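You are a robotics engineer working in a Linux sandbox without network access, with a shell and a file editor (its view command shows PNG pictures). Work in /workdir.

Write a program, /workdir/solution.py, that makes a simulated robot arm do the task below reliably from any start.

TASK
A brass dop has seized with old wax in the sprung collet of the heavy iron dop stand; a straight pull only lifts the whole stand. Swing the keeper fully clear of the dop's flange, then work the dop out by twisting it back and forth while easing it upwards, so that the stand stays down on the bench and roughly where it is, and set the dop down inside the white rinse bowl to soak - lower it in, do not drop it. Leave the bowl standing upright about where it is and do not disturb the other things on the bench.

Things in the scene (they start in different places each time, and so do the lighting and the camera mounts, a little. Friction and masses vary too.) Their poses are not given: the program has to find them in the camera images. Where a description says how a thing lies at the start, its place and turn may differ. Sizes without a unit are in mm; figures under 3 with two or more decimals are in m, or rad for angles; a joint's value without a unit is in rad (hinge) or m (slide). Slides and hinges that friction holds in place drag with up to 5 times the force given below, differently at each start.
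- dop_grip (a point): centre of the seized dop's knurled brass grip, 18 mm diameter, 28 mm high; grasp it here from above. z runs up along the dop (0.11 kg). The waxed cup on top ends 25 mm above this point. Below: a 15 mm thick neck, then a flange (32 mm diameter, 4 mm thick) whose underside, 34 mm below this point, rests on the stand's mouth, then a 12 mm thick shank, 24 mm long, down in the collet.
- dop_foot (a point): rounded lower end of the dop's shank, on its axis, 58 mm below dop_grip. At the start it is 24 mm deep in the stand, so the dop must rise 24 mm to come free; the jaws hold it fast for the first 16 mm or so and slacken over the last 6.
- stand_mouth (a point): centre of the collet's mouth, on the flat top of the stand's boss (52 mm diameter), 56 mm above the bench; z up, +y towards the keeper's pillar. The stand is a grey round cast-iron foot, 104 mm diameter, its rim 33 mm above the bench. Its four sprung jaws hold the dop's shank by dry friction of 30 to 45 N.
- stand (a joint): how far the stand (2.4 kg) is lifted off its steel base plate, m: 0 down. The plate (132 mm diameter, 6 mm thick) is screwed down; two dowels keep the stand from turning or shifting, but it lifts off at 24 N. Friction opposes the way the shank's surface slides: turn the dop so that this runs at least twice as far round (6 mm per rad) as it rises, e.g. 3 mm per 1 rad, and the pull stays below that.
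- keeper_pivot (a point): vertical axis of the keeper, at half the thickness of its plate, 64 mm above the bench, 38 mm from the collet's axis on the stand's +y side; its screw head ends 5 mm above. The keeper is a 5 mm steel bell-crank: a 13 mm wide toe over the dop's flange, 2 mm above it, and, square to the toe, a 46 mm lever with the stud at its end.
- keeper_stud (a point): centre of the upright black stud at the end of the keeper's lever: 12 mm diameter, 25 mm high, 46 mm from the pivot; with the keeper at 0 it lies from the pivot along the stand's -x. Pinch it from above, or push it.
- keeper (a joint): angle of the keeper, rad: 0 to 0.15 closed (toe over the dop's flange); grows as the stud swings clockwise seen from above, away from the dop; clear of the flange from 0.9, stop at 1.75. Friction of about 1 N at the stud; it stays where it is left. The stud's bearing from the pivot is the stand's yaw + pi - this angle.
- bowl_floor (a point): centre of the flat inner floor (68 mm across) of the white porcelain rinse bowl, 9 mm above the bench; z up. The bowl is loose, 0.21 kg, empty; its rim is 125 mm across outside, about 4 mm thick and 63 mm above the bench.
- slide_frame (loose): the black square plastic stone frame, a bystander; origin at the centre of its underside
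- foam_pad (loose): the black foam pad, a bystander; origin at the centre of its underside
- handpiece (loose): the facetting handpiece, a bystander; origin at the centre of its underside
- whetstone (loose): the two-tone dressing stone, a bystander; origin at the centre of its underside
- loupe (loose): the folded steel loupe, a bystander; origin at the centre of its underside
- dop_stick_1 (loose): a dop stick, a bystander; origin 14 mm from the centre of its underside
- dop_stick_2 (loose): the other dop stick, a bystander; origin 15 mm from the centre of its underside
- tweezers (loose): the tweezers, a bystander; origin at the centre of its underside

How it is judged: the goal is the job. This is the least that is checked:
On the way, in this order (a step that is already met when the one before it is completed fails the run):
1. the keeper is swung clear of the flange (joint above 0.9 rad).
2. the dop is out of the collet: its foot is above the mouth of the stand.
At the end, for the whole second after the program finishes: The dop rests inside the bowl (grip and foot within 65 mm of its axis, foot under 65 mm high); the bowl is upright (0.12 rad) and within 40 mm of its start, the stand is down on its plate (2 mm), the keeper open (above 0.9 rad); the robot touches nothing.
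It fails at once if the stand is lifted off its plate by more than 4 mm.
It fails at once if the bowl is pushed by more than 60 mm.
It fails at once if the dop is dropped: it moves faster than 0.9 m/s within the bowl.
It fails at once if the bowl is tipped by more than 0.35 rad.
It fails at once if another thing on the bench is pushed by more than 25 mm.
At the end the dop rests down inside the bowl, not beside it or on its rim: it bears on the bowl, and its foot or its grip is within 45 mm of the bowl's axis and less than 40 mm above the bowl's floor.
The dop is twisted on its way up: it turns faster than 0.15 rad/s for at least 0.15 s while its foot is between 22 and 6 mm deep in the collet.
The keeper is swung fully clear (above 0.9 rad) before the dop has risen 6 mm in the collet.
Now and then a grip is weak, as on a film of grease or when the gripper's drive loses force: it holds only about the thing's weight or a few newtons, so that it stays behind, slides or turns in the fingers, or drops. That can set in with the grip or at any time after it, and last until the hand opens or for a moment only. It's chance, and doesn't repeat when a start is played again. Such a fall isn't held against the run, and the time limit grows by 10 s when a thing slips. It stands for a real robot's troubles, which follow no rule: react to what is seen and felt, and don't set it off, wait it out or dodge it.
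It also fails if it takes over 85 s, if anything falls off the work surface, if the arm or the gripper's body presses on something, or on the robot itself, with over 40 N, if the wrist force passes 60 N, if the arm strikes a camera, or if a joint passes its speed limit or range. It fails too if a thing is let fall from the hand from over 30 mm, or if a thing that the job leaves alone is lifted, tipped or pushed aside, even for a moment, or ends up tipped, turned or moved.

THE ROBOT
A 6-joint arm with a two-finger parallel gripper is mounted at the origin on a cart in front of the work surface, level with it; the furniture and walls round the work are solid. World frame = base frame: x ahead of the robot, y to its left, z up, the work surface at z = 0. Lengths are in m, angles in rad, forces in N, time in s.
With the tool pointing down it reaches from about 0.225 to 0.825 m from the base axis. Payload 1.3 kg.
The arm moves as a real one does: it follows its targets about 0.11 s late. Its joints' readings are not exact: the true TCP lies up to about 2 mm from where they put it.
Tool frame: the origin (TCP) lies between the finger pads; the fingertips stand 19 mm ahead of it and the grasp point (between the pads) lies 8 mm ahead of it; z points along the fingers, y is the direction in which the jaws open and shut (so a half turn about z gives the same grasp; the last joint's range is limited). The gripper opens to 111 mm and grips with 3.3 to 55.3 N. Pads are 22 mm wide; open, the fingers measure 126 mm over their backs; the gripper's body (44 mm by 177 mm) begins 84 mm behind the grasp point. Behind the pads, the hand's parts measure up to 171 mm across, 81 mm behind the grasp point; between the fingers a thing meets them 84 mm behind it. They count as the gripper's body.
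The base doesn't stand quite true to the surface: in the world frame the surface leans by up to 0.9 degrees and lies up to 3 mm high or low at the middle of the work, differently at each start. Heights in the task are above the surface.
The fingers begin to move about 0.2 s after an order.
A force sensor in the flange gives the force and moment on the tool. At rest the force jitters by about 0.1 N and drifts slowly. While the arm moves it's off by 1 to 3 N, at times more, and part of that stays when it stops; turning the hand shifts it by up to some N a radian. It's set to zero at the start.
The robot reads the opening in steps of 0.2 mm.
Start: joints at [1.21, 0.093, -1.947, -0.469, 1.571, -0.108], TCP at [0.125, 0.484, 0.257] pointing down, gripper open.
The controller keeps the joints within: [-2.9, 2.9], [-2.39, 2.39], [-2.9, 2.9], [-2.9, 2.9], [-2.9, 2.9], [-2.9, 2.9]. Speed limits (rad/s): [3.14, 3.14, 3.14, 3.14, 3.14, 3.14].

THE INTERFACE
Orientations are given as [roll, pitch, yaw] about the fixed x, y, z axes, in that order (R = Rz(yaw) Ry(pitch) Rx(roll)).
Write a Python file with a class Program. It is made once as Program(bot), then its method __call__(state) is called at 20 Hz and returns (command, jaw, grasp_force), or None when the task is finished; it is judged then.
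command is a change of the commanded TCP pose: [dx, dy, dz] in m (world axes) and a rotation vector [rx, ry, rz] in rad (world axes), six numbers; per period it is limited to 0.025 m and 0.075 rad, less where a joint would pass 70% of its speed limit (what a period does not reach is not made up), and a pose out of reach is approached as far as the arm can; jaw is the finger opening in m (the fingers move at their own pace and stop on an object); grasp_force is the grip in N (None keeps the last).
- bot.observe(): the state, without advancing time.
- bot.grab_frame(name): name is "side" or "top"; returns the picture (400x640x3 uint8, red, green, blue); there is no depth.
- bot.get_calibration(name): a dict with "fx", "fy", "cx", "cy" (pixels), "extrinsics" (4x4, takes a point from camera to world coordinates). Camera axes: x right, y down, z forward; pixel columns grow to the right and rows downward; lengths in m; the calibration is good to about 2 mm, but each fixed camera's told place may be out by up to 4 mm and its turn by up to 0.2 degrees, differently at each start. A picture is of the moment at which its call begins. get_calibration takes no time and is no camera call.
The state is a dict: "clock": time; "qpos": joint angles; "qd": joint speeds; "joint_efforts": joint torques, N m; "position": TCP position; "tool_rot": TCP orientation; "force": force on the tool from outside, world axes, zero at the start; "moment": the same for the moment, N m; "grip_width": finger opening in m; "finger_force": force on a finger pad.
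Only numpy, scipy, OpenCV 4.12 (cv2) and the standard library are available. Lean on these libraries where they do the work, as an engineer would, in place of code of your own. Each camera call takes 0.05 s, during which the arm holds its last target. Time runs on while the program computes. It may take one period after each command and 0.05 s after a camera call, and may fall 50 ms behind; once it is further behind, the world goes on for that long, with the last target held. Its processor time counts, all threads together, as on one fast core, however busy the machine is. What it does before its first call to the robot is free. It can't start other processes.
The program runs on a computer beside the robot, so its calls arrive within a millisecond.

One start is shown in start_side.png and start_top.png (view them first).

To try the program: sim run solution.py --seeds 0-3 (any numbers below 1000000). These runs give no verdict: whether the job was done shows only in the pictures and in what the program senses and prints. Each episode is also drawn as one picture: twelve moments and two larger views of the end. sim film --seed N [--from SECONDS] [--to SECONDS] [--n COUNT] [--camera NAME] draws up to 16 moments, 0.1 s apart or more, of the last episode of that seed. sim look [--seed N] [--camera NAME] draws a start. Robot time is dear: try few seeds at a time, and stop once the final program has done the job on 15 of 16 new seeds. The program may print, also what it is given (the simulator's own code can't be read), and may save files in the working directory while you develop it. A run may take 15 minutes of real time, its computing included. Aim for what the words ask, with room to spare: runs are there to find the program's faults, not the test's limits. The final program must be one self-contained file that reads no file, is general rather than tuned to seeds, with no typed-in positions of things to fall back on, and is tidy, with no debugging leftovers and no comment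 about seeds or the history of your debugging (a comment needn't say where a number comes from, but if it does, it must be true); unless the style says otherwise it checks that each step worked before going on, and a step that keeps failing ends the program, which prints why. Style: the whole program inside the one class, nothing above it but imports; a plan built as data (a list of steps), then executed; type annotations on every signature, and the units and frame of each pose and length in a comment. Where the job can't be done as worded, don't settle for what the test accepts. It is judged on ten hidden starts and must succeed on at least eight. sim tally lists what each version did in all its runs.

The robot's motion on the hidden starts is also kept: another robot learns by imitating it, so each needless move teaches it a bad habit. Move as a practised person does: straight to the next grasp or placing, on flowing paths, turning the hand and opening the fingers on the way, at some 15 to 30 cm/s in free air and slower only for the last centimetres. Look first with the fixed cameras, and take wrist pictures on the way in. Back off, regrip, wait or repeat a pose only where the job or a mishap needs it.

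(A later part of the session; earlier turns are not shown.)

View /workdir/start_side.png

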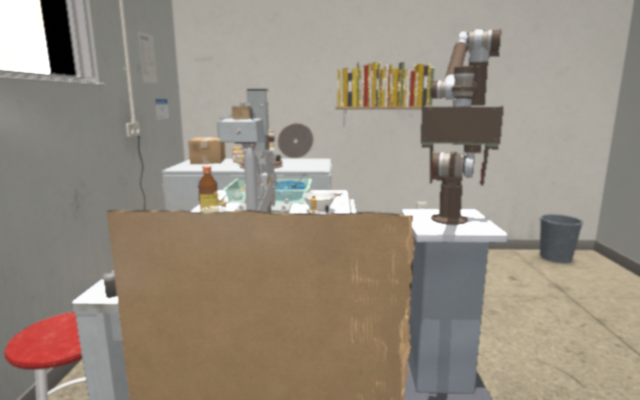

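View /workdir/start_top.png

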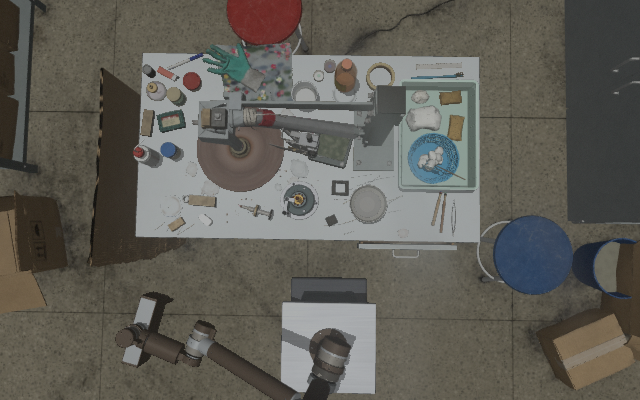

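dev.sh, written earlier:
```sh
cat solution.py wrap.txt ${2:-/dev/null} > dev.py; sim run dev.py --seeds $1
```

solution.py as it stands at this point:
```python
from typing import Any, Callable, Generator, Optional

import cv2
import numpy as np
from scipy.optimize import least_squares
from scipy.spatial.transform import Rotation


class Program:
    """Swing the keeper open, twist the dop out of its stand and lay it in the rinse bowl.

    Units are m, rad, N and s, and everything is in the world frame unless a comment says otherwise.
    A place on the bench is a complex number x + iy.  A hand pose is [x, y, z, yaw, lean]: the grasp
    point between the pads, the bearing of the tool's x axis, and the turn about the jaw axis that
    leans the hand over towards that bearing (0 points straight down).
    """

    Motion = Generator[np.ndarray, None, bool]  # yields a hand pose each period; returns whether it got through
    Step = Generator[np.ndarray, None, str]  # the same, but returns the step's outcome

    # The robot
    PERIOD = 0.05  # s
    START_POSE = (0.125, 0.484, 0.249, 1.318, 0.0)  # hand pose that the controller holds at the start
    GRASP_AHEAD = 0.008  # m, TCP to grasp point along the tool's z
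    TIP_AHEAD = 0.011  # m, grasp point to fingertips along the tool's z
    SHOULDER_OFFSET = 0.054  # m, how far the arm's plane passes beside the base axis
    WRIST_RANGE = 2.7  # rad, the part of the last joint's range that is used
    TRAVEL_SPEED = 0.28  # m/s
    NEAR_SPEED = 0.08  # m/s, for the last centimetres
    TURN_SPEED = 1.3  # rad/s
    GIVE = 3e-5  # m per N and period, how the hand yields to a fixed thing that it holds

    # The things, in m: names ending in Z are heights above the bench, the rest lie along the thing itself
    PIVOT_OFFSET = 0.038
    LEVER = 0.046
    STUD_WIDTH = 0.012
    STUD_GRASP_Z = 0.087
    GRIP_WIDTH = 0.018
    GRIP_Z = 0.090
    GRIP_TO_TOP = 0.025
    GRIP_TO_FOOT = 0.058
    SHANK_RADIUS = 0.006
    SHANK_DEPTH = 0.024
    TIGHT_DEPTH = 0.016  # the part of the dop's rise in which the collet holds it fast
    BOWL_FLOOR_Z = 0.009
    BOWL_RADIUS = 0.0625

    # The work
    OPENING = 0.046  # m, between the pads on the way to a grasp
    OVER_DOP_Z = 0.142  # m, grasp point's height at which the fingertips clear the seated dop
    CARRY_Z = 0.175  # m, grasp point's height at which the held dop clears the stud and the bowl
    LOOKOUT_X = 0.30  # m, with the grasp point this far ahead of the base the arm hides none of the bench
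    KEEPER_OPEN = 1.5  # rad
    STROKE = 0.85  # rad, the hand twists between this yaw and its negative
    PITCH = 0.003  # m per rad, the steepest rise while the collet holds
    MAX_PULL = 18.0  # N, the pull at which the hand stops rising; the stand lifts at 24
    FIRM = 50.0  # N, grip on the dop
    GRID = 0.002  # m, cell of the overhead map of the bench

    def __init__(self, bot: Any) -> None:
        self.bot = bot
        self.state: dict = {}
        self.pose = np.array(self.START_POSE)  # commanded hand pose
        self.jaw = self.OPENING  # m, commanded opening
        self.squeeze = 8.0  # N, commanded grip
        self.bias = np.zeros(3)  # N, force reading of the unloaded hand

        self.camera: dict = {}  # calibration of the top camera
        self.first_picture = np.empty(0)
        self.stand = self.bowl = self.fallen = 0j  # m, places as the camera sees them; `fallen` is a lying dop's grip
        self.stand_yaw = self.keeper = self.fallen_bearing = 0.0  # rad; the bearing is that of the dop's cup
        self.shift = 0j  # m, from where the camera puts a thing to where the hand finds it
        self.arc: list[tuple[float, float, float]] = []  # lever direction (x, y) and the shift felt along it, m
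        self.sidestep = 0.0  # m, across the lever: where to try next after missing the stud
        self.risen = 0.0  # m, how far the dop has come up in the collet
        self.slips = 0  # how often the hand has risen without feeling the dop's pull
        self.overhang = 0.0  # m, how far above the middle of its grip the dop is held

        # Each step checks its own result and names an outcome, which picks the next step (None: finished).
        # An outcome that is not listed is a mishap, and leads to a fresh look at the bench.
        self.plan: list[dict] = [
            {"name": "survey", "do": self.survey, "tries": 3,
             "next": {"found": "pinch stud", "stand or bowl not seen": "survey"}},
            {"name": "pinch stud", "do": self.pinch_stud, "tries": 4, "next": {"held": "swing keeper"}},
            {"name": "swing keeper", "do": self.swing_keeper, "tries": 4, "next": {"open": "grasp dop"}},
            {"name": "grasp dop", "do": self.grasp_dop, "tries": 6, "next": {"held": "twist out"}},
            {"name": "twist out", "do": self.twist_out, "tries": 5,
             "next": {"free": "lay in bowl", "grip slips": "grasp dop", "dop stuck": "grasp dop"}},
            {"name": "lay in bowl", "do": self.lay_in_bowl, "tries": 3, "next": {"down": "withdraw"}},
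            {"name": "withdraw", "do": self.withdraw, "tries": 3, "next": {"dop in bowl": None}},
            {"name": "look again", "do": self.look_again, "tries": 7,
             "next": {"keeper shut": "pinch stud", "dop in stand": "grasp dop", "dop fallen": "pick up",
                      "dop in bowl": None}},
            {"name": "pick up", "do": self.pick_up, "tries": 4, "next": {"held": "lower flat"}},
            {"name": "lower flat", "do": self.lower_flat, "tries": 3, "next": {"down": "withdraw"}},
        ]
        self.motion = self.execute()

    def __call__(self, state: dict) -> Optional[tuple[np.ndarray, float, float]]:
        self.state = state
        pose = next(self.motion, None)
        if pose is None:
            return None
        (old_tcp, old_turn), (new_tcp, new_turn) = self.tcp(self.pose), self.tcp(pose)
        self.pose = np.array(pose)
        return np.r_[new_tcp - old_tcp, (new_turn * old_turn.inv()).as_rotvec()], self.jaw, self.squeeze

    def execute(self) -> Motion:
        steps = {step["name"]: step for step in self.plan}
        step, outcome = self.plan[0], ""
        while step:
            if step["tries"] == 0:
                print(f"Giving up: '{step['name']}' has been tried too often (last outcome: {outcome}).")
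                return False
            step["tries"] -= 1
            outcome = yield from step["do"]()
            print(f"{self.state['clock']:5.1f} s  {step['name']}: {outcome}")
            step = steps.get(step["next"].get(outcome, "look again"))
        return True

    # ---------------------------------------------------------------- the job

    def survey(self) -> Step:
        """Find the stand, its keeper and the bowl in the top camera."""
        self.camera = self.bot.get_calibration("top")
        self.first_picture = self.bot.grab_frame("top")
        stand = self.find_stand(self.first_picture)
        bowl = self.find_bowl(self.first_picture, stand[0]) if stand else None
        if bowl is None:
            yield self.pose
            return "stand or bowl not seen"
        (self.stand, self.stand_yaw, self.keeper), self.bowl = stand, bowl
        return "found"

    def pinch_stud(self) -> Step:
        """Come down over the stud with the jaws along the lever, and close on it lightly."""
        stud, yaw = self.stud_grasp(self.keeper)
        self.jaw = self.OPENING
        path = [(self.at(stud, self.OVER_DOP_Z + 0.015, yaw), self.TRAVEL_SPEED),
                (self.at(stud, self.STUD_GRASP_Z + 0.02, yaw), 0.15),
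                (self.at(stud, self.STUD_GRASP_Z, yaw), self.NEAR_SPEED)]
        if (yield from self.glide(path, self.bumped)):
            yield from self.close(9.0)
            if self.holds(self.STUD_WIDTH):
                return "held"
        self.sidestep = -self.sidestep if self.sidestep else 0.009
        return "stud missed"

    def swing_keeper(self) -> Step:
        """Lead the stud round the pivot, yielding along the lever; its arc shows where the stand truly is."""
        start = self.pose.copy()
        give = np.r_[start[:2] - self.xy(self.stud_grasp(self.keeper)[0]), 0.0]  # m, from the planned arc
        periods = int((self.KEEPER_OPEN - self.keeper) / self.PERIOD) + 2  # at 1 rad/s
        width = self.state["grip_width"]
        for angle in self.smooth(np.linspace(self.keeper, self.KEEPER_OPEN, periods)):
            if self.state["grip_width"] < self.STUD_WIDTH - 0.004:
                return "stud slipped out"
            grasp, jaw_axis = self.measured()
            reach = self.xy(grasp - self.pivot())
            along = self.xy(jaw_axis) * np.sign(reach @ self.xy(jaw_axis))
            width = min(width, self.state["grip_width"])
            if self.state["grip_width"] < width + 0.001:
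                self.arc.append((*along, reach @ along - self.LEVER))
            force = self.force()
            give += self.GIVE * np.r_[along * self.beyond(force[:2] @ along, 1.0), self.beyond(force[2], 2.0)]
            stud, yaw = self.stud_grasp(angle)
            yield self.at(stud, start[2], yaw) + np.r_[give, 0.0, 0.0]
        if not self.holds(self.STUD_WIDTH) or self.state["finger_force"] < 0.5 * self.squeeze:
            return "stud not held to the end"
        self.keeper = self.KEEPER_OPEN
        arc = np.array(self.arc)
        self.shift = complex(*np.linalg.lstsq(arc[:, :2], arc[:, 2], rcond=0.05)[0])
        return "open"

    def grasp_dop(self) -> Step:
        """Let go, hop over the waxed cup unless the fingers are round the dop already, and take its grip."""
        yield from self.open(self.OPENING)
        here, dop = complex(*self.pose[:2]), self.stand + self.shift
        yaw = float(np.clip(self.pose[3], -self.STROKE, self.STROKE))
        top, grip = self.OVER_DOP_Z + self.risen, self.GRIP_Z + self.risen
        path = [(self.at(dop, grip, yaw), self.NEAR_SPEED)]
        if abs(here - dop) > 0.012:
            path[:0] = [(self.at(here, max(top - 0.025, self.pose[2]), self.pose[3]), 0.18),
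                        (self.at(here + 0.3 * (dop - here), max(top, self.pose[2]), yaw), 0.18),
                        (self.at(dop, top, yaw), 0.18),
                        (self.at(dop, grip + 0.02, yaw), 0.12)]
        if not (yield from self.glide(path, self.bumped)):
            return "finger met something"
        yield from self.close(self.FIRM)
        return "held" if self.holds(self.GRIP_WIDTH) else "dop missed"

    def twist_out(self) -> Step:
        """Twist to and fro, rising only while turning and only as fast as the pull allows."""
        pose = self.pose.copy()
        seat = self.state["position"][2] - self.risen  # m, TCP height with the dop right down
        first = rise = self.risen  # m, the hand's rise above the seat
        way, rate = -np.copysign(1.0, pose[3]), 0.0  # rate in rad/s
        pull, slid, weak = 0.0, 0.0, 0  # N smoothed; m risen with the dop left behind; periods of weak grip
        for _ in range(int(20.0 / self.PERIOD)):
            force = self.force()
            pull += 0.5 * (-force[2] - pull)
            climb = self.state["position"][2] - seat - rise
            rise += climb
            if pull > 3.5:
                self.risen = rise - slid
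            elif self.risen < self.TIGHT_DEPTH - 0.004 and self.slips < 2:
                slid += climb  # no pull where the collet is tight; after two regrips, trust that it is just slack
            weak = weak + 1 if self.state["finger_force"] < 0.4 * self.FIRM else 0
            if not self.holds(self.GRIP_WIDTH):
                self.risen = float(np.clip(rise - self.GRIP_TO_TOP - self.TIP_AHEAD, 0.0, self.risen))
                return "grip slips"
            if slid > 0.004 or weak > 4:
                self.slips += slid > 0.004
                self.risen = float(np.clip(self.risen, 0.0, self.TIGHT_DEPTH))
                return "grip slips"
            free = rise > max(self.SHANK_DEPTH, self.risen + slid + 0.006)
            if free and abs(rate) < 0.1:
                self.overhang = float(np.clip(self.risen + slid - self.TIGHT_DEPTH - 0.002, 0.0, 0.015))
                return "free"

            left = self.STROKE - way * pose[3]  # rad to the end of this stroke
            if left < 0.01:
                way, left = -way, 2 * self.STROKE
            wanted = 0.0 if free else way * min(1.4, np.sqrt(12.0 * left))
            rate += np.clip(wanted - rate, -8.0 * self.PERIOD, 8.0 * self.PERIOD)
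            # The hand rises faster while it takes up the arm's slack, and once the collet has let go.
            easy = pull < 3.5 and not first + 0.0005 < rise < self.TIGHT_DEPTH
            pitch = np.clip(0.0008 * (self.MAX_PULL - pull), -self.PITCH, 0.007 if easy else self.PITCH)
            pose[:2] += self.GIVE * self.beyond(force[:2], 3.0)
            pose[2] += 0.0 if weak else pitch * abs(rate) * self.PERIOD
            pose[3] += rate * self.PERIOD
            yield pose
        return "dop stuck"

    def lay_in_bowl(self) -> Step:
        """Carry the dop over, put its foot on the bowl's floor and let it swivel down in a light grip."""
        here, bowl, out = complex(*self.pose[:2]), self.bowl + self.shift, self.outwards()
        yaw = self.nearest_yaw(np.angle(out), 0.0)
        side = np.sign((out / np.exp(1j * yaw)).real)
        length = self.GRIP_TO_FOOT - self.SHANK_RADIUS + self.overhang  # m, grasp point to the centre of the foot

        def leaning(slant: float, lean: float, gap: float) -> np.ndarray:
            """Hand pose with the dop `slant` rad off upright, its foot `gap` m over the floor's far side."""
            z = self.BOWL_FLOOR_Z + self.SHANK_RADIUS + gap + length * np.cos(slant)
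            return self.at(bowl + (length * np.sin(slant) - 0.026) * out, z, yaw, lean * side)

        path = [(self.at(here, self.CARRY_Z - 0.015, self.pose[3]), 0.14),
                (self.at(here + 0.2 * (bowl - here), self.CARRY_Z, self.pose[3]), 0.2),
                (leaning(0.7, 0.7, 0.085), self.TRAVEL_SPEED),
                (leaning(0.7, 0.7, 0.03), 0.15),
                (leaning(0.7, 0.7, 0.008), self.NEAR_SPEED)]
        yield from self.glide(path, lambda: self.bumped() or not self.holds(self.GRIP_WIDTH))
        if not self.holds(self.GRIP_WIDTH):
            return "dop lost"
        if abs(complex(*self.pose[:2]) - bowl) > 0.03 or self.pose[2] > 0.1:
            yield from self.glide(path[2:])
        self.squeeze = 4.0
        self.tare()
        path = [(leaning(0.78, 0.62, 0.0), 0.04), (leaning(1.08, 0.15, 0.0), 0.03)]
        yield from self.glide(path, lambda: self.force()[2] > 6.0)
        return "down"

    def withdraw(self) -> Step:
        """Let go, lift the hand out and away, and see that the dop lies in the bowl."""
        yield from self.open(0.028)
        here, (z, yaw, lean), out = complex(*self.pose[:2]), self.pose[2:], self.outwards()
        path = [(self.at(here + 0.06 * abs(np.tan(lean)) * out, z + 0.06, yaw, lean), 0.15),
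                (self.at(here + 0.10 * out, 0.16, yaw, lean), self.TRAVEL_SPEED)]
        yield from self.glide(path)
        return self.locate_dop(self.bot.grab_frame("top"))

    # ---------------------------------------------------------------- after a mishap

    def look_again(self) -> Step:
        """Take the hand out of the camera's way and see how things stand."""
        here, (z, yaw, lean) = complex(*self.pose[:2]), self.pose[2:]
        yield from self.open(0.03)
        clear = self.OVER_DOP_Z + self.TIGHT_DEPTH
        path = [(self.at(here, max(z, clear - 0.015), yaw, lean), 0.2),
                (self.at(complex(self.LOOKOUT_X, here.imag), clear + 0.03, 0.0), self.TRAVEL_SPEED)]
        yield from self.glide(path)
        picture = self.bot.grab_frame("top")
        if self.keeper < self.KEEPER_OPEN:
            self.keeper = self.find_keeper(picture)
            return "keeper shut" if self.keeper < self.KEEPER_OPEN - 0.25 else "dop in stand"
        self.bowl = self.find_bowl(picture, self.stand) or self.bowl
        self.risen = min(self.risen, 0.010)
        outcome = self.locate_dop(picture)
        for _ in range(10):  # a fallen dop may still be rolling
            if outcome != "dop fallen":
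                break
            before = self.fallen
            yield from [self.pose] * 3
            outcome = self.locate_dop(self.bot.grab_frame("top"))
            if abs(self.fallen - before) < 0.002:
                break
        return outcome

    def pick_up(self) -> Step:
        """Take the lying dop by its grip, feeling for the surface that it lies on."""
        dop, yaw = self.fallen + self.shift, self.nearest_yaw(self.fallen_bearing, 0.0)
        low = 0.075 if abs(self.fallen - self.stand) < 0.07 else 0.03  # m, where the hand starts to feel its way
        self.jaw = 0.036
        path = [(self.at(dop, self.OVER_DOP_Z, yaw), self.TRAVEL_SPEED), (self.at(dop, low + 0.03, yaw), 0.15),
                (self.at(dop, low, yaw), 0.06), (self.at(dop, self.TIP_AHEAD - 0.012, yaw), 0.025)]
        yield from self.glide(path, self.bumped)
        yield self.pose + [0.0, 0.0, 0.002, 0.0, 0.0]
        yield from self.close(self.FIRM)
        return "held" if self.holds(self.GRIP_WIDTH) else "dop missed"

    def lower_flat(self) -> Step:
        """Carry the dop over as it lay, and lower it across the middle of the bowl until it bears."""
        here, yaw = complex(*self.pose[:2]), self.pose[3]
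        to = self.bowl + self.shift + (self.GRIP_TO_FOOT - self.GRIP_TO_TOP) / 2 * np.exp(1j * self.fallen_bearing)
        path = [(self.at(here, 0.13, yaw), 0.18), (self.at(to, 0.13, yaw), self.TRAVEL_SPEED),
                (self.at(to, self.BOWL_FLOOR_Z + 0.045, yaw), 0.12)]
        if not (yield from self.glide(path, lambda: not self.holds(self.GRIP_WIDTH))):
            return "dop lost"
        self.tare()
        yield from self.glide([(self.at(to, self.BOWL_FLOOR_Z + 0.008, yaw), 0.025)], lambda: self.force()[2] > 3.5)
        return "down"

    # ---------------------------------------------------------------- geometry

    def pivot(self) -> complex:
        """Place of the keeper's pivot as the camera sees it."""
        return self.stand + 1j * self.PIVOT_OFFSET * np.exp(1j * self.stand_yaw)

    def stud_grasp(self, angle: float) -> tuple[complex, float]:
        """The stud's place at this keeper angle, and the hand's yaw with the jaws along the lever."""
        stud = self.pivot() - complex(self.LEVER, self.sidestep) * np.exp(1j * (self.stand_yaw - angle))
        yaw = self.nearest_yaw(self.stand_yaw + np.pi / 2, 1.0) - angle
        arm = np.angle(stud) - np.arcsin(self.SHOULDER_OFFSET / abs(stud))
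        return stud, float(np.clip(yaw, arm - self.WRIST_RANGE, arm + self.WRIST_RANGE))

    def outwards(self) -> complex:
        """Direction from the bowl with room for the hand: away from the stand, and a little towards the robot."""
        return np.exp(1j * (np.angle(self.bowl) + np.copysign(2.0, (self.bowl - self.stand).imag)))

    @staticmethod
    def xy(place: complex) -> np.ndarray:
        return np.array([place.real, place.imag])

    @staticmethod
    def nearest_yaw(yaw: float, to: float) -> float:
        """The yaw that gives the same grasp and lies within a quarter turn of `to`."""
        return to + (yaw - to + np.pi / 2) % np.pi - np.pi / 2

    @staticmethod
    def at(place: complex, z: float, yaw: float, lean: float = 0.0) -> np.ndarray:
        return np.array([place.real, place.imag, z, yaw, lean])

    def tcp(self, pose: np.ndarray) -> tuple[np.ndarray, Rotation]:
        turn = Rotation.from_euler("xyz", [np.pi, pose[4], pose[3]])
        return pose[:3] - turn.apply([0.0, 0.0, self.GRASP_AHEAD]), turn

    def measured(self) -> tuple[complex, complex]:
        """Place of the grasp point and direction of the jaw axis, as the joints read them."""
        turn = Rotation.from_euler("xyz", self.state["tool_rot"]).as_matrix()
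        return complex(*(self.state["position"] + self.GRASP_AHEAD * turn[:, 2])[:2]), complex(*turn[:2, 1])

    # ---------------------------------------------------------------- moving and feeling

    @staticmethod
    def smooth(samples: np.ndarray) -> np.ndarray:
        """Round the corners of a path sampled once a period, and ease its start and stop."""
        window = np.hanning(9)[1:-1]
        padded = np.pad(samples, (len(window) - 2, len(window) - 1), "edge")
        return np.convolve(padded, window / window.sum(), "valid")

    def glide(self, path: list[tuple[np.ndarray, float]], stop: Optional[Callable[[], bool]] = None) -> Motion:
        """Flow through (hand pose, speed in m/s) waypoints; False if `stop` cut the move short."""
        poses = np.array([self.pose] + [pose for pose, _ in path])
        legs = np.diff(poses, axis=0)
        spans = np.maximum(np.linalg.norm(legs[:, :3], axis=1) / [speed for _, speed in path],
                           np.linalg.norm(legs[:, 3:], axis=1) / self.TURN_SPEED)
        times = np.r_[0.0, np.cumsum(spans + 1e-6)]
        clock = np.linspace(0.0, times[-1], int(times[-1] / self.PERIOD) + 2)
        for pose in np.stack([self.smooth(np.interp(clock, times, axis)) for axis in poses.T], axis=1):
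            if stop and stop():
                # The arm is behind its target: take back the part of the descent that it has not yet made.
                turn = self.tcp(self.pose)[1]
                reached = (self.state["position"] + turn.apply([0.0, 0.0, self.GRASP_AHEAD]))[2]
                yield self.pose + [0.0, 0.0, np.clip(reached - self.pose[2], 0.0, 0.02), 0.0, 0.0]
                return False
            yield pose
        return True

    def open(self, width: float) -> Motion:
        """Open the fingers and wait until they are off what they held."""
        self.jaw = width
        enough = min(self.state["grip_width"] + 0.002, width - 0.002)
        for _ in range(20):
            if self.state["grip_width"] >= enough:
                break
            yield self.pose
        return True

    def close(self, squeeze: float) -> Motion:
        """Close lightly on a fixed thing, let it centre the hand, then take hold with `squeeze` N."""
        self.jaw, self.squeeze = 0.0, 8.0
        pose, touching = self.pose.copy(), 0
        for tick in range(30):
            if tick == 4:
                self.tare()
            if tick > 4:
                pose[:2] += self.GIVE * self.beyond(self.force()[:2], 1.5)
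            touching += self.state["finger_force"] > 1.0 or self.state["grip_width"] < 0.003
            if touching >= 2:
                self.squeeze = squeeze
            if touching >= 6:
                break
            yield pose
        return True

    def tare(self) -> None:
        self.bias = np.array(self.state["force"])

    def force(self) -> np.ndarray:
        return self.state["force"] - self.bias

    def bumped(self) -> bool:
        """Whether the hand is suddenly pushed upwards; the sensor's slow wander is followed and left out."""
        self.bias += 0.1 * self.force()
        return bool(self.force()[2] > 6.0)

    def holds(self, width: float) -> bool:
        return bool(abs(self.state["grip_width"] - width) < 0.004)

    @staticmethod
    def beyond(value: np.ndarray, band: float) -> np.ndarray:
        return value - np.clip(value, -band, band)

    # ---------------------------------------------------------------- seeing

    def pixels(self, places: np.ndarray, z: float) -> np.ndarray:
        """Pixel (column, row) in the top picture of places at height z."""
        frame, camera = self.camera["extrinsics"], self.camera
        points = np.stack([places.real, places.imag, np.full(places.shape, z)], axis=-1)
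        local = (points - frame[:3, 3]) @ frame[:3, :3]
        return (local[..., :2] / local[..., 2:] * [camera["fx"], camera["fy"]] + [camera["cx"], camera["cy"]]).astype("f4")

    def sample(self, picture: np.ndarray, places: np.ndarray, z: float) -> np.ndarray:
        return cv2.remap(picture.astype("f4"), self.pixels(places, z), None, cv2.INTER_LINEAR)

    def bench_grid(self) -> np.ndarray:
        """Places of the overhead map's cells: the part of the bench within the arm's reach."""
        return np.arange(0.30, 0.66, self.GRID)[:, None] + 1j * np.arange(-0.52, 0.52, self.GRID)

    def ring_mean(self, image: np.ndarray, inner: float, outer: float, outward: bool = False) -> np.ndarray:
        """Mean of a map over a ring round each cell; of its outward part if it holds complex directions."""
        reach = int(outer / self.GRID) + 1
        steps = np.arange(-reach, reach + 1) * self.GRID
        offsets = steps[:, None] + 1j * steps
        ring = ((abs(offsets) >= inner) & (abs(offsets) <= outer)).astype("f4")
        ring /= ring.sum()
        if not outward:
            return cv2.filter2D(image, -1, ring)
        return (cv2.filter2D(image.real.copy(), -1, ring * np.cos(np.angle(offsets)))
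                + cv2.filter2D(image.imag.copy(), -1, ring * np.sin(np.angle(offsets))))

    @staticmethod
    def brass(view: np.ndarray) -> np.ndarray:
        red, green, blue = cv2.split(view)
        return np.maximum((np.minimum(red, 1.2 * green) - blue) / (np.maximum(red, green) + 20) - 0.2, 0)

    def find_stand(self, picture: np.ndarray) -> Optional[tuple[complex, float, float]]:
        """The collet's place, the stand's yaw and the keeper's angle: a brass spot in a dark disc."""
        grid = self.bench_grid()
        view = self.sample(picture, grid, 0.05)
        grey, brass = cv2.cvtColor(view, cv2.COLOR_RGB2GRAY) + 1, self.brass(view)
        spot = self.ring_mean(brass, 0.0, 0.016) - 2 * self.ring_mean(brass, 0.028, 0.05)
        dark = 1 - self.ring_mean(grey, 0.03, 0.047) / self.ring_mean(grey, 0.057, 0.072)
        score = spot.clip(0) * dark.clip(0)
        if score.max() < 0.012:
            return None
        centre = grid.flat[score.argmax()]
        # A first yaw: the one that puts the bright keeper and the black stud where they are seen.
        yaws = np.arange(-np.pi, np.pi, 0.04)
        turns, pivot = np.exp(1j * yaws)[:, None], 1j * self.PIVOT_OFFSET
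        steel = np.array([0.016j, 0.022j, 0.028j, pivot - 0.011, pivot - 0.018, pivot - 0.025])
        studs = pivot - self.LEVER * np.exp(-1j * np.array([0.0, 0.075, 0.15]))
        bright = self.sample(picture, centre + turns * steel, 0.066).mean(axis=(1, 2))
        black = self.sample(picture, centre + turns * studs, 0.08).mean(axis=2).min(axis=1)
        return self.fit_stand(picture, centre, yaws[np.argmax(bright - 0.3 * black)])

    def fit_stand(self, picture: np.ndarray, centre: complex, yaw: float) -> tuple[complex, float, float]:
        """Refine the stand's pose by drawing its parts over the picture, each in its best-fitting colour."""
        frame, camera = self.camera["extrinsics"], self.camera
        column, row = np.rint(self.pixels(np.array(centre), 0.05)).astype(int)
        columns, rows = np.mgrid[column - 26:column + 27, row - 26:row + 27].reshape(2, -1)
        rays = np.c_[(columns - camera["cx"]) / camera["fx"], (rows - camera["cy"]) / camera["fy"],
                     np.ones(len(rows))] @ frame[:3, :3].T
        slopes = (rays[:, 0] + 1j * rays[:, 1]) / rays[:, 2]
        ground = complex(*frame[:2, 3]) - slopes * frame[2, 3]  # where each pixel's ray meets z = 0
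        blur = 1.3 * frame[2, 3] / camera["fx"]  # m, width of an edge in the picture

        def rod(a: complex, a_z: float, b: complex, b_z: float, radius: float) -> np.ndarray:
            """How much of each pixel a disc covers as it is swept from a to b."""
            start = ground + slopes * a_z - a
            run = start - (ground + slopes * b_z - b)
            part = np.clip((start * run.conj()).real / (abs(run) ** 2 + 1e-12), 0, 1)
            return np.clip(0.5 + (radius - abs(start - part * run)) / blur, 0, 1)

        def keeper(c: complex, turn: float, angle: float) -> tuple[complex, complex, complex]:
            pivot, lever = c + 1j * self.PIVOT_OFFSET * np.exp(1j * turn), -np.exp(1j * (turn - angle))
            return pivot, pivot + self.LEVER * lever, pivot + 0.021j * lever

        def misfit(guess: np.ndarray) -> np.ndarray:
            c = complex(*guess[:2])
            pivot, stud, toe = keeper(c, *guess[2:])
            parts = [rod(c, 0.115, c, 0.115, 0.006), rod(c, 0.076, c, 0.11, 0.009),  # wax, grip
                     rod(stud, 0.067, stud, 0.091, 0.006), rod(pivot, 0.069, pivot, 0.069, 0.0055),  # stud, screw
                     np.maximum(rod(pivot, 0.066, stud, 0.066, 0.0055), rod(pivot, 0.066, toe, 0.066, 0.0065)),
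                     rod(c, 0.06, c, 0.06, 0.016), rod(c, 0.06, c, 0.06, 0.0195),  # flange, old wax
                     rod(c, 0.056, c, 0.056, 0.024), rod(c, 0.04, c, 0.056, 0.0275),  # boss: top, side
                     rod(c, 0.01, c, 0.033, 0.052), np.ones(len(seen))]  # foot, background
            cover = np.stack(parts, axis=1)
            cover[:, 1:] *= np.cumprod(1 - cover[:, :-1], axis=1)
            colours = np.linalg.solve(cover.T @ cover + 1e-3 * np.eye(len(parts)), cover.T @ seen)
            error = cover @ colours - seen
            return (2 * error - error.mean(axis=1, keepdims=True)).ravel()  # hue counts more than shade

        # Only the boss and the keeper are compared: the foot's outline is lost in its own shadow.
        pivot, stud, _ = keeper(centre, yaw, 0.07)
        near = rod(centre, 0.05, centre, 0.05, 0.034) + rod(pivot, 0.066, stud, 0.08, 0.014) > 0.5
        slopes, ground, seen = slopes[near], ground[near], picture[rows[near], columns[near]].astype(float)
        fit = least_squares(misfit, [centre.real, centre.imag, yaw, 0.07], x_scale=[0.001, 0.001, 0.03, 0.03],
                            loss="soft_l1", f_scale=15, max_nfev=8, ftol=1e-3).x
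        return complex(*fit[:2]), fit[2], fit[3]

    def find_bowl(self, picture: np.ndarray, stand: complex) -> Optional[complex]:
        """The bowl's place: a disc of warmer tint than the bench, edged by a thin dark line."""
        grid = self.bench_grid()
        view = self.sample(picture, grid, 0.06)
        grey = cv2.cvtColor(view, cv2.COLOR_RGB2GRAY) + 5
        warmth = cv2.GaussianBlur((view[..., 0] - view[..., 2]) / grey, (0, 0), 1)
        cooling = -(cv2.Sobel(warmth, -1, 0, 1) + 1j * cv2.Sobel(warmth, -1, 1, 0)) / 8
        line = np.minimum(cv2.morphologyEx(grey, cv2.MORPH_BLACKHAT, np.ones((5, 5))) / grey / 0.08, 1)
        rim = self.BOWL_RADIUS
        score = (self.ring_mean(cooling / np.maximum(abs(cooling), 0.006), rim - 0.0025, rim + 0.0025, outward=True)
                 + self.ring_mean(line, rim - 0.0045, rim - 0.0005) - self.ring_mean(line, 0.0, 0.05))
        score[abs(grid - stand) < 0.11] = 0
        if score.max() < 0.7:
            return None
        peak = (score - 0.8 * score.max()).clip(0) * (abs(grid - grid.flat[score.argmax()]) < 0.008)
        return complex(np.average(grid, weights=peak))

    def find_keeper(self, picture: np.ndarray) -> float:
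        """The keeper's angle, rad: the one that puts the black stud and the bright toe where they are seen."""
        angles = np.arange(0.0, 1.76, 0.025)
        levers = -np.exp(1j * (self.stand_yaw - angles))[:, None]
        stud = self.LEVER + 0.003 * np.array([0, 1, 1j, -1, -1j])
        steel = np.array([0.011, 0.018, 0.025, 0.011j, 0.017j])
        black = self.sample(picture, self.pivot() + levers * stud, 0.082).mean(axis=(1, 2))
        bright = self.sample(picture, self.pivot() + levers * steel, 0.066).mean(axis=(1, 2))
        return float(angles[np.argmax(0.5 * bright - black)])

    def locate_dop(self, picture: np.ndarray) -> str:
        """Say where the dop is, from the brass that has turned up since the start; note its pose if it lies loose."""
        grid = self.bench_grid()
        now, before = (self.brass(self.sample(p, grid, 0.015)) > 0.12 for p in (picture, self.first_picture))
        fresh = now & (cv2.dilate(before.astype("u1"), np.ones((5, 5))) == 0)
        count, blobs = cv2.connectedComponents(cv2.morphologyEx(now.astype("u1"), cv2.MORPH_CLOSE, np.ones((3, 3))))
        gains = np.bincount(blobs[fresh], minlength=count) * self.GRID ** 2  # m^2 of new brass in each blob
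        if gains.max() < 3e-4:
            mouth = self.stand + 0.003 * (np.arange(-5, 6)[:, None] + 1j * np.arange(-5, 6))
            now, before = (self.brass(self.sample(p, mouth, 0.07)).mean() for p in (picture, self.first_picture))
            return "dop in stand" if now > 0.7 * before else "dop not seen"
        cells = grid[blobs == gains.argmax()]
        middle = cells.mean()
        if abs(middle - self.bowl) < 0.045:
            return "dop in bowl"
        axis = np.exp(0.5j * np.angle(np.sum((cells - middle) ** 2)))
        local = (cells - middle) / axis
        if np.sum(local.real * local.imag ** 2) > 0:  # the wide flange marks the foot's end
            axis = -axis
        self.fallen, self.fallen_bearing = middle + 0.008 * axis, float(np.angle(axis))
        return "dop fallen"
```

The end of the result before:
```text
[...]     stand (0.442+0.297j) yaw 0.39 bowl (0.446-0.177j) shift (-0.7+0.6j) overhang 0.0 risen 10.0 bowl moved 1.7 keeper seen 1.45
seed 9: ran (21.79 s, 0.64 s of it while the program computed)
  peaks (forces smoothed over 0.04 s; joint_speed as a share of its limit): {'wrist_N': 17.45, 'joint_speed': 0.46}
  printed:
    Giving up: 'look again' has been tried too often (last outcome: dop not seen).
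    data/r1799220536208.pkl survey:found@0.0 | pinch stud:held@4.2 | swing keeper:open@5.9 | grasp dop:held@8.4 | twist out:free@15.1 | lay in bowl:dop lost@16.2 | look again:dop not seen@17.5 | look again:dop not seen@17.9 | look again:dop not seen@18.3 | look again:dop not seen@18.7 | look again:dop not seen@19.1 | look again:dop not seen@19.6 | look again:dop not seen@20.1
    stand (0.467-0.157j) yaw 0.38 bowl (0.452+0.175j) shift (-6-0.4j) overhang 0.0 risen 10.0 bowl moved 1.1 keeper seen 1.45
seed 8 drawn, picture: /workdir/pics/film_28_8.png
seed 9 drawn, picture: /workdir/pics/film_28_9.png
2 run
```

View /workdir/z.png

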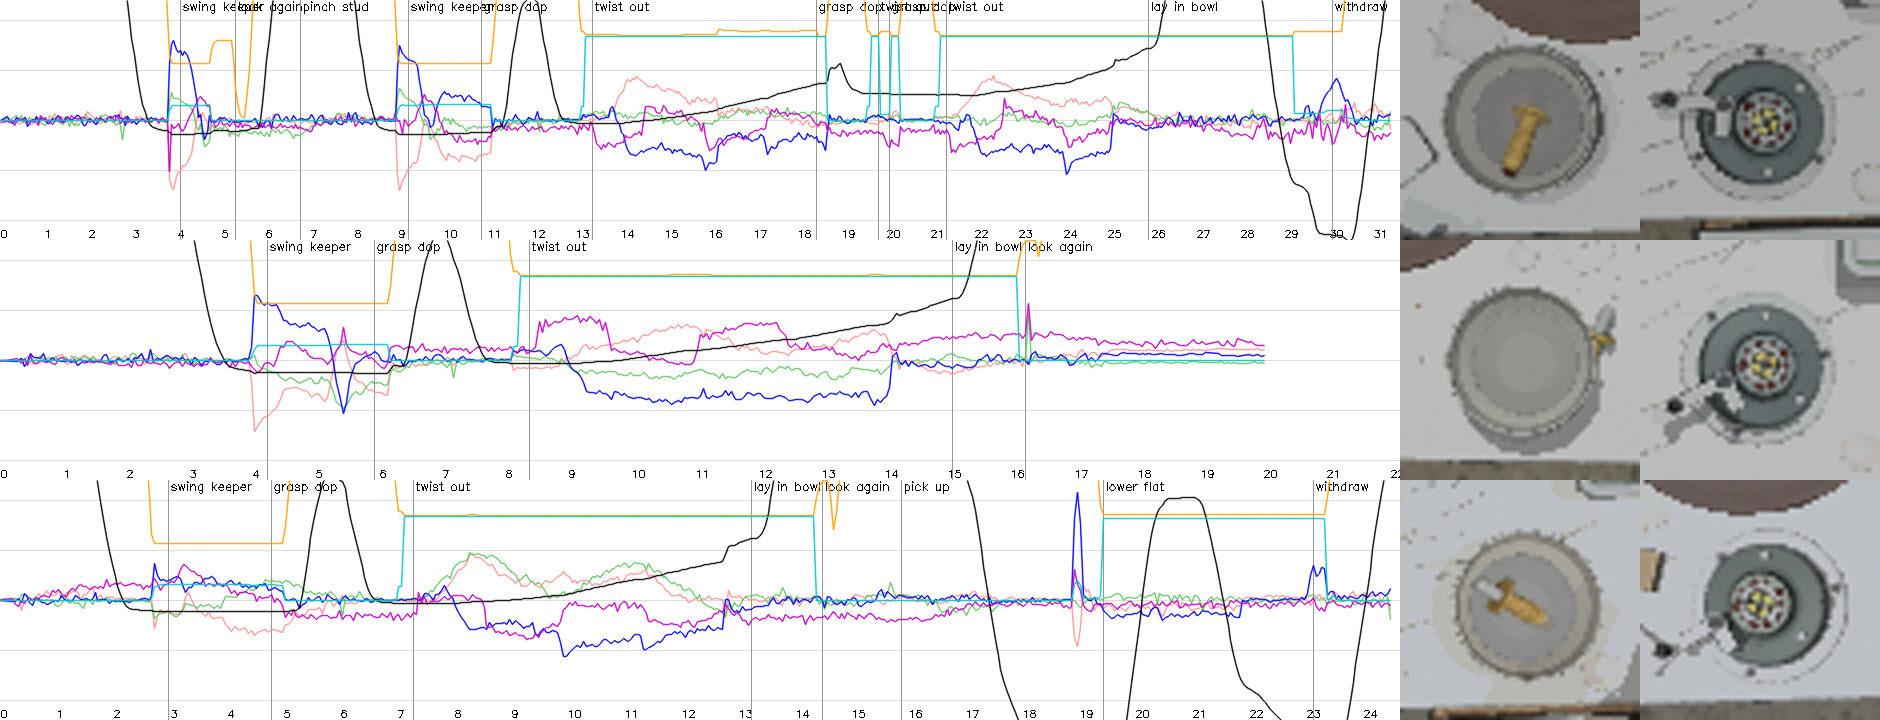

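```bash
cd /workdir; python3 - <<'E'
s=open('solution.py').read()
def R(a,b):
    global s
    assert s.count(a)==1,(s.count(a),a)
    s=s.replace(a,b)
R('''"grip slips": "grasp dop", "dop stuck": "grasp dop"}''','''"grip slips": "grasp dop"}''')
R("int(20.0 / self.PERIOD)","int(15.0 / self.PERIOD)")
R('''    KEEPER_OPEN = 1.5  # rad
''','''    KEEPER_OPEN = 1.5  # rad, where the keeper is swung to
    KEEPER_CLEAR = 1.15  # rad, the least angle seen that counts as open
''')
R('''        self.shift = 0j  # m, from where the camera puts a thing to where the hand finds it
''','')
s=s.replace("self.shift","self.shift()")
R('''        if (yield from self.glide(path, self.bumped)):
            yield from self.close(9.0)
            if self.holds(self.STUD_WIDTH):
                return "held"
''','''        if not (yield from self.glide(path, self.bumped)):
            return "finger met something"
        yield from self.close(9.0)
        if self.holds(self.STUD_WIDTH):
            return "held"
''')
R('''        width = self.state["grip_width"]
        for angle in self.smooth(np.linspace(self.keeper, self.KEEPER_OPEN, periods)):
            if self.state["grip_width"] < self.STUD_WIDTH - 0.004:
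                return "stud slipped out"
''','''        for angle in self.smooth(np.linspace(self.keeper, self.KEEPER_OPEN, periods)):
            if self.state["grip_width"] < self.STUD_WIDTH - 0.003:
                return "stud slipped out"
''')
R('''            reach = self.xy(grasp - self.pivot())
''','''            reach = self.xy(grasp - self.pivot())  # m
''')
R('''            width = min(width, self.state["grip_width"])
            if self.state["grip_width"] < width + 0.001:
''','''            if self.state["grip_width"] < self.STUD_WIDTH + 0.0005:  # both pads are on the stud
''')
R('''        if not self.holds(self.STUD_WIDTH) or self.state["finger_force"] < 0.5 * self.squeeze:
            return "stud not held to the end"
        self.keeper = self.KEEPER_OPEN
        arc = np.array(self.arc)
        self.shift() = complex(*np.linalg.lstsq(arc[:, :2], arc[:, 2], rcond=0.05)[0])
        return "open"
''','''        return "open" if self.holds(self.STUD_WIDTH) else "stud not held to the end"
''')
R('''    def outwards(self)''','''    def shift(self) -> complex:
        """From where the camera puts a thing to where the hand finds it (m), as felt along the stud's arc."""
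        arc = np.reshape(self.arc, (-1, 3))
        return complex(*np.linalg.lstsq(arc[:, :2], arc[:, 2], rcond=0.05)[0])

    def outwards(self)''')
R('''        yield from self.glide(path, lambda: self.bumped() or not self.holds(self.GRIP_WIDTH))
        if not self.holds(self.GRIP_WIDTH):
            return "dop lost"
        if abs(complex(*self.pose[:2]) - bowl) > 0.03 or self.pose[2] > 0.1:
            yield from self.glide(path[2:])
        self.squeeze = 4.0
''','''        yield from self.glide(path, self.dropped, self.bumped)
        if self.dropped():
            return "dop lost"
        self.squeeze = 4.0
''')
R("self.glide(path, lambda: self.force()[2] > 6.0)","self.glide(path, partial(self.pressed, 6.0))")
R("self.glide(path, lambda: not self.holds(self.GRIP_WIDTH))","self.glide(path, self.dropped)")
R("lambda: self.force()[2] > 3.5)","partial(self.pressed, 3.5))")
R("from typing","from functools import partial\nfrom typing")
R('''        picture = self.bot.grab_frame("top")
        if self.keeper < self.KEEPER_OPEN:
            self.keeper = self.find_keeper(picture)
            return "keeper shut" if self.keeper < self.KEEPER_OPEN - 0.25 else "dop in stand"
        self.bowl = self.find_bowl(picture, self.stand) or self.bowl
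        self.risen = min(self.risen, 0.010)
        outcome = self.locate_dop(picture)
''','''        picture = self.bot.grab_frame("top")
        self.bowl = self.find_bowl(picture, self.stand) or self.bowl
        self.keeper = self.find_keeper(picture)
        self.risen = min(self.risen, 0.010)  # m, a height from which any seat of the dop can be gripped
        outcome = self.locate_dop(picture)
        if outcome == "dop in stand" and self.keeper < self.KEEPER_CLEAR:
            return "keeper shut"
''')
R('''stop: Optional[Callable[[], bool]] = None) -> Motion:
        """Flow through (hand pose, speed in m/s) waypoints; False if `stop` cut the move short."""''','''*stops: Callable[[], bool]) -> Motion:
        """Flow through (hand pose, speed in m/s) waypoints; False if one of `stops` cut the move short."""''')
R('''        spans = np.maximum(np.linalg.norm(legs[:, :3], axis=1) / [speed for _, speed in path],
                           np.linalg.norm(legs[:, 3:], axis=1) / self.TURN_SPEED)
''','''        wrist = np.diff(poses[:, 3] - np.arctan2(poses[:, 1], poses[:, 0]))  # rad, the hand's turn on the arm
        spans = np.max([np.linalg.norm(legs[:, :3], axis=1) / [speed for _, speed in path],
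                        np.linalg.norm(legs[:, 3:], axis=1) / self.TURN_SPEED,
                        abs(wrist) / self.WRIST_SPEED], axis=0)  # s
''')
R('''    TURN_SPEED = 1.3  # rad/s
''','''    TURN_SPEED = 1.3  # rad/s, of the hand
    WRIST_SPEED = 1.6  # rad/s, of the last joint
''')
R("if stop and stop():","if any(stop() for stop in stops):")
R('''[0.0, 0.0, self.GRASP_AHEAD]))[2]
''','''[0.0, 0.0, self.GRASP_AHEAD]))[2]  # m
''')
R('''        """Whether the hand is suddenly pushed upwards; the sensor's slow wander is followed and left out."""
        self.bias += 0.1 * self.force()
        return bool(self.force()[2] > 6.0)
''','''        """Whether the hand, down among the things, is suddenly pushed up; the sensor's slow wander is left out."""
        self.bias += 0.1 * self.force()
        return self.pressed(6.0) and self.pose[2] < min(self.OVER_DOP_Z, self.state["position"][2] - 0.008)

    def pressed(self, limit: float) -> bool:
        """Whether the hand bears down with more than `limit` N."""
        return bool(self.force()[2] > limit)

    def dropped(self) -> bool:
        return not self.holds(self.GRIP_WIDTH)
''')
R(''' and self.pose[2] < min(self.OVER_DOP_Z, self.state["position"][2] - 0.008)''',''' and self.pose[2] < self.GRIP_Z + self.GRIP_TO_TOP + self.TIP_AHEAD''')
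R('''    def holds(self, width: float) -> bool:
''','''    def holds(self, width: float) -> bool:
        """Whether the fingers have stopped on something `width` m thick."""
''')
R('''    def beyond(value: np.ndarray, band: float) -> np.ndarray:
''','''    def beyond(value: np.ndarray, band: float) -> np.ndarray:
        """What is left of a force (N) outside a dead band."""
''')
R('''    def force(self) -> np.ndarray:
''','''    def force(self) -> np.ndarray:
        """Force on the hand since the last tare, N, world axes."""
''')
R('''    def tcp(self, pose: np.ndarray) -> tuple[np.ndarray, Rotation]:
''','''    def tcp(self, pose: np.ndarray) -> tuple[np.ndarray, Rotation]:
        """The TCP's position (m) and orientation in the world frame at a hand pose."""
''')
R('''lean: float = 0.0) -> np.ndarray:
''','''lean: float = 0.0) -> np.ndarray:
        """The hand pose with the grasp point over a place, at height z (m)."""
''')
R('''    def sample(self, picture: np.ndarray, places: np.ndarray, z: float) -> np.ndarray:
''','''    def sample(self, picture: np.ndarray, places: np.ndarray, z: float) -> np.ndarray:
        """Colours in the top picture of a 2-D array of places at height z (m)."""
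''')
R('''    def brass(view: np.ndarray) -> np.ndarray:
''','''    def brass(view: np.ndarray) -> np.ndarray:
        """How yellow each cell is, whatever its brightness; 0 for greys."""
''')
R("abs(middle - self.bowl) < 0.045","abs(middle - self.bowl) < 0.05")
R("grip = self.OVER_DOP_Z + self.risen, self.GRIP_Z + self.risen","grip = self.OVER_DOP_Z + self.risen, self.GRIP_Z + self.risen  # m, heights of the grasp point")
R("clear = self.OVER_DOP_Z + self.TIGHT_DEPTH","clear = self.OVER_DOP_Z + self.TIGHT_DEPTH  # m, height at which the fingertips clear a half-drawn dop")
R("0.007 if easy else self.PITCH)","0.007 if easy else self.PITCH)  # m/rad")
R('''        to = self.bowl + self.shift() + (self.GRIP_TO_FOOT - self.GRIP_TO_TOP) / 2 * np.exp(1j * self.fallen_bearing)
''','''        off_centre = (self.GRIP_TO_FOOT - self.GRIP_TO_TOP) / 2  # m, from the dop's middle to its grip
        to = self.bowl + self.shift() + off_centre * np.exp(1j * self.fallen_bearing)
''')
R('''        steel = np.array([0.016j''','''        # Points on the toe and lever, and the stud's likely places: m, in the stand's frame.
        steel = np.array([0.016j''')
R('''        stud = self.LEVER + 0.003 * np.array([0, 1, 1j, -1, -1j])
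        steel = np.array([0.011, 0.018, 0.025, 0.011j, 0.017j])
''','''        stud = self.LEVER + 0.003 * np.array([0, 1, 1j, -1, -1j])  # m from the pivot, x along the lever
        steel = np.array([0.011, 0.018, 0.025, 0.011j, 0.017j])  # the same, on the lever and the toe
''')
R('''"""How much of each pixel a disc covers as it is swept from a to b."""''','''"""How much of each pixel a disc covers as it is swept from place a at height a_z to b at b_z (m)."""''')
R('''tuple[complex, complex, complex]:
''','''tuple[complex, complex, complex]:
            """Places of the pivot, the stud and the toe's end, for a stand at c."""
''')
R('''        def misfit(guess: np.ndarray) -> np.ndarray:
''','''        def misfit(guess: np.ndarray) -> np.ndarray:
            """Colour errors for a guess of [x, y (m), stand's yaw, keeper's angle (rad)]."""
''')
R('''"""Mean of a map over a ring round each cell; of its outward part if it holds complex directions."""''','''"""Mean of a map over a ring (radii in m) round each cell; or of the outward part of complex directions."""''')
R('''        return (local[..., :2] / local[..., 2:] * [camera["fx"], camera["fy"]] + [camera["cx"], camera["cy"]]).astype("f4")
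''','''        focal, centre = [camera["fx"], camera["fy"]], [camera["cx"], camera["cy"]]
        return (local[..., :2] / local[..., 2:] * focal + centre).astype("f4")
''')
R("@ frame[:3, :3]\n        focal","@ frame[:3, :3]  # m, camera frame\n        focal")
R("self.fallen, self.fallen_bearing = middle + 0.008 * axis, float(np.angle(axis))","self.fallen = middle + 0.008 * axis  # the grip lies this far (m) from the middle of the brass\n        self.fallen_bearing = float(np.angle(axis))")
open('solution.py','w').write(s)
w=open('wrap.txt').read().replace("shift=s.shift","shift=s.shift()").replace("s.shift*1e3","s.shift()*1e3");open('wrap.txt','w').write(w)
E
awk 'length>120' solution.py; python3 -c "
from solution import Program;print(Program(None).shift())"
cat > f_d.txt <<'E'
    # dop let go just as it clears the collet
    def fault(s,r):
        if s.tag=='lay in bowl' and not hasattr(s,'t0'): s.t0=s.state['clock']
        if hasattr(s,'t0') and s.state['clock']-s.t0<.2: return r[0],.024,r[2]
        return r
E
sh dev.sh 10 f_a.txt; sh dev.sh 11 f_d.txt; sh dev.sh 12-13 f_c.txt; python3 plot.py 4
```

View /workdir/z.png

```text
0j
seed 10: ran (34.0 s, 0.25 s of it while the program computed)
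  peaks (forces smoothed over 0.04 s; joint_speed as a share of its limit): {'wrist_N': 11.65, 'joint_speed': 0.48}
  printed:
    Giving up: 'look again' has been tried too often (last outcome: dop not seen).
    data/r1799220696963.pkl survey:found@0.0 | pinch stud:held@4.3 | swing keeper:stud slipped out@5.6 | look again:keeper shut@7.1 | pinch stud:held@10.0 | swing keeper:open@11.4 | grasp dop:held@13.9 | twist out:grip slips@21.4 | grasp dop:held@23.1 | twist out:grip slips@27.6 | grasp dop:dop missed@29.1 | look again:dop not seen@30.4 | look again:dop not seen@30.8 | look again:dop not seen@31.2 | look again:dop not seen@31.6 | look again:dop not seen@32.0 | look again:dop not seen@32.4
    stand (0.444-0.204j) yaw 0.45 bowl (0.435+0.252j) shift (-0.9-2.6j) overhang 0.0 risen 10.0 bowl moved 0.0 keeper seen 1.33
seed 10 drawn, picture: /workdir/pics/film_29_10.png
1 run
seed 11: ran (39.25 s, 0.25 s of it while the program computed)
  peaks (forces smoothed over 0.04 s; joint_speed as a share of its limit): {'wrist_N': 18.21, 'joint_speed': 0.46}
  printed:
    Giving up: 'pick up' has been tried too often (last outcome: dop fallen).
    data/r1799220790719.pkl survey:found@0.0 | pinch stud:held@3.1 | swing keeper:open@4.9 | grasp dop:held@7.4 | twist out:free@13.7 | lay in bowl:dop lost@14.0 | look again:dop fallen@15.4 | pick up:dop missed@19.0 | look again:dop fallen@21.1 | pick up:dop missed@24.6 | look again:dop fallen@26.7 | pick up:dop missed@30.2 | look again:dop fallen@32.2 | pick up:dop missed@35.7 | look again:dop fallen@37.7
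    stand (0.431+0.213j) yaw -0.65 bowl (0.488-0.13j) shift (4.7+1.9j) overhang 0.0 risen 10.0 bowl moved 0.1 keeper seen 1.30
seed 11 drawn, picture: /workdir/pics/film_30_11.png
1 run
seed 12: ran (40.39 s, 1.09 s of it while the program computed)
  peaks (forces smoothed over 0.04 s; joint_speed as a share of its limit): {'wrist_N': 25.43, 'joint_speed': 0.52}
  printed:
    Giving up: 'pick up' has been tried too often (last outcome: dop fallen).
    data/r1799220883720.pkl survey:found@0.0 | pinch stud:held@5.2 | swing keeper:open@7.0 | grasp dop:held@9.4 | twist out:free@16.1 | lay in bowl:dop lost@17.4 | look again:dop fallen@18.9 | pick up:dop missed@21.9 | look again:dop fallen@23.6 | pick up:dop missed@26.7 | look again:dop fallen@28.9 | pick up:dop missed@31.9 | look again:dop fallen@33.6 | pick up:dop missed@36.8 | look again:dop fallen@38.9
    stand (0.443-0.249j) yaw -0.45 bowl (0.441+0.193j) shift (-1-2j) overhang 0.0 risen 10.0 bowl moved 0.0 keeper seen 1.43
seed 13: ran (28.12 s, 1.27 s of it while the program computed)
  peaks (forces smoothed over 0.04 s; joint_speed as a share of its limit): {'wrist_N': 25.15, 'joint_speed': 0.52}
  printed:
    data/r1799220883747.pkl survey:found@0.0 | pinch stud:held@5.1 | swing keeper:open@6.8 | grasp dop:held@9.3 | twist out:free@15.9 | lay in bowl:dop lost@17.1 | look again:dop fallen@18.6 | pick up:held@21.7 | lower flat:down@25.2 | withdraw:dop in bowl@26.6
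    stand (0.44-0.139j) yaw -0.35 bowl (0.482+0.198j) shift (-3.7+0.7j) overhang 0.0 risen 10.0 bowl moved 2.6 keeper seen 1.43
seed 12 drawn, picture: /workdir/pics/film_32_12.png
seed 13 drawn, picture: /workdir/pics/film_32_13.png
2 run
```

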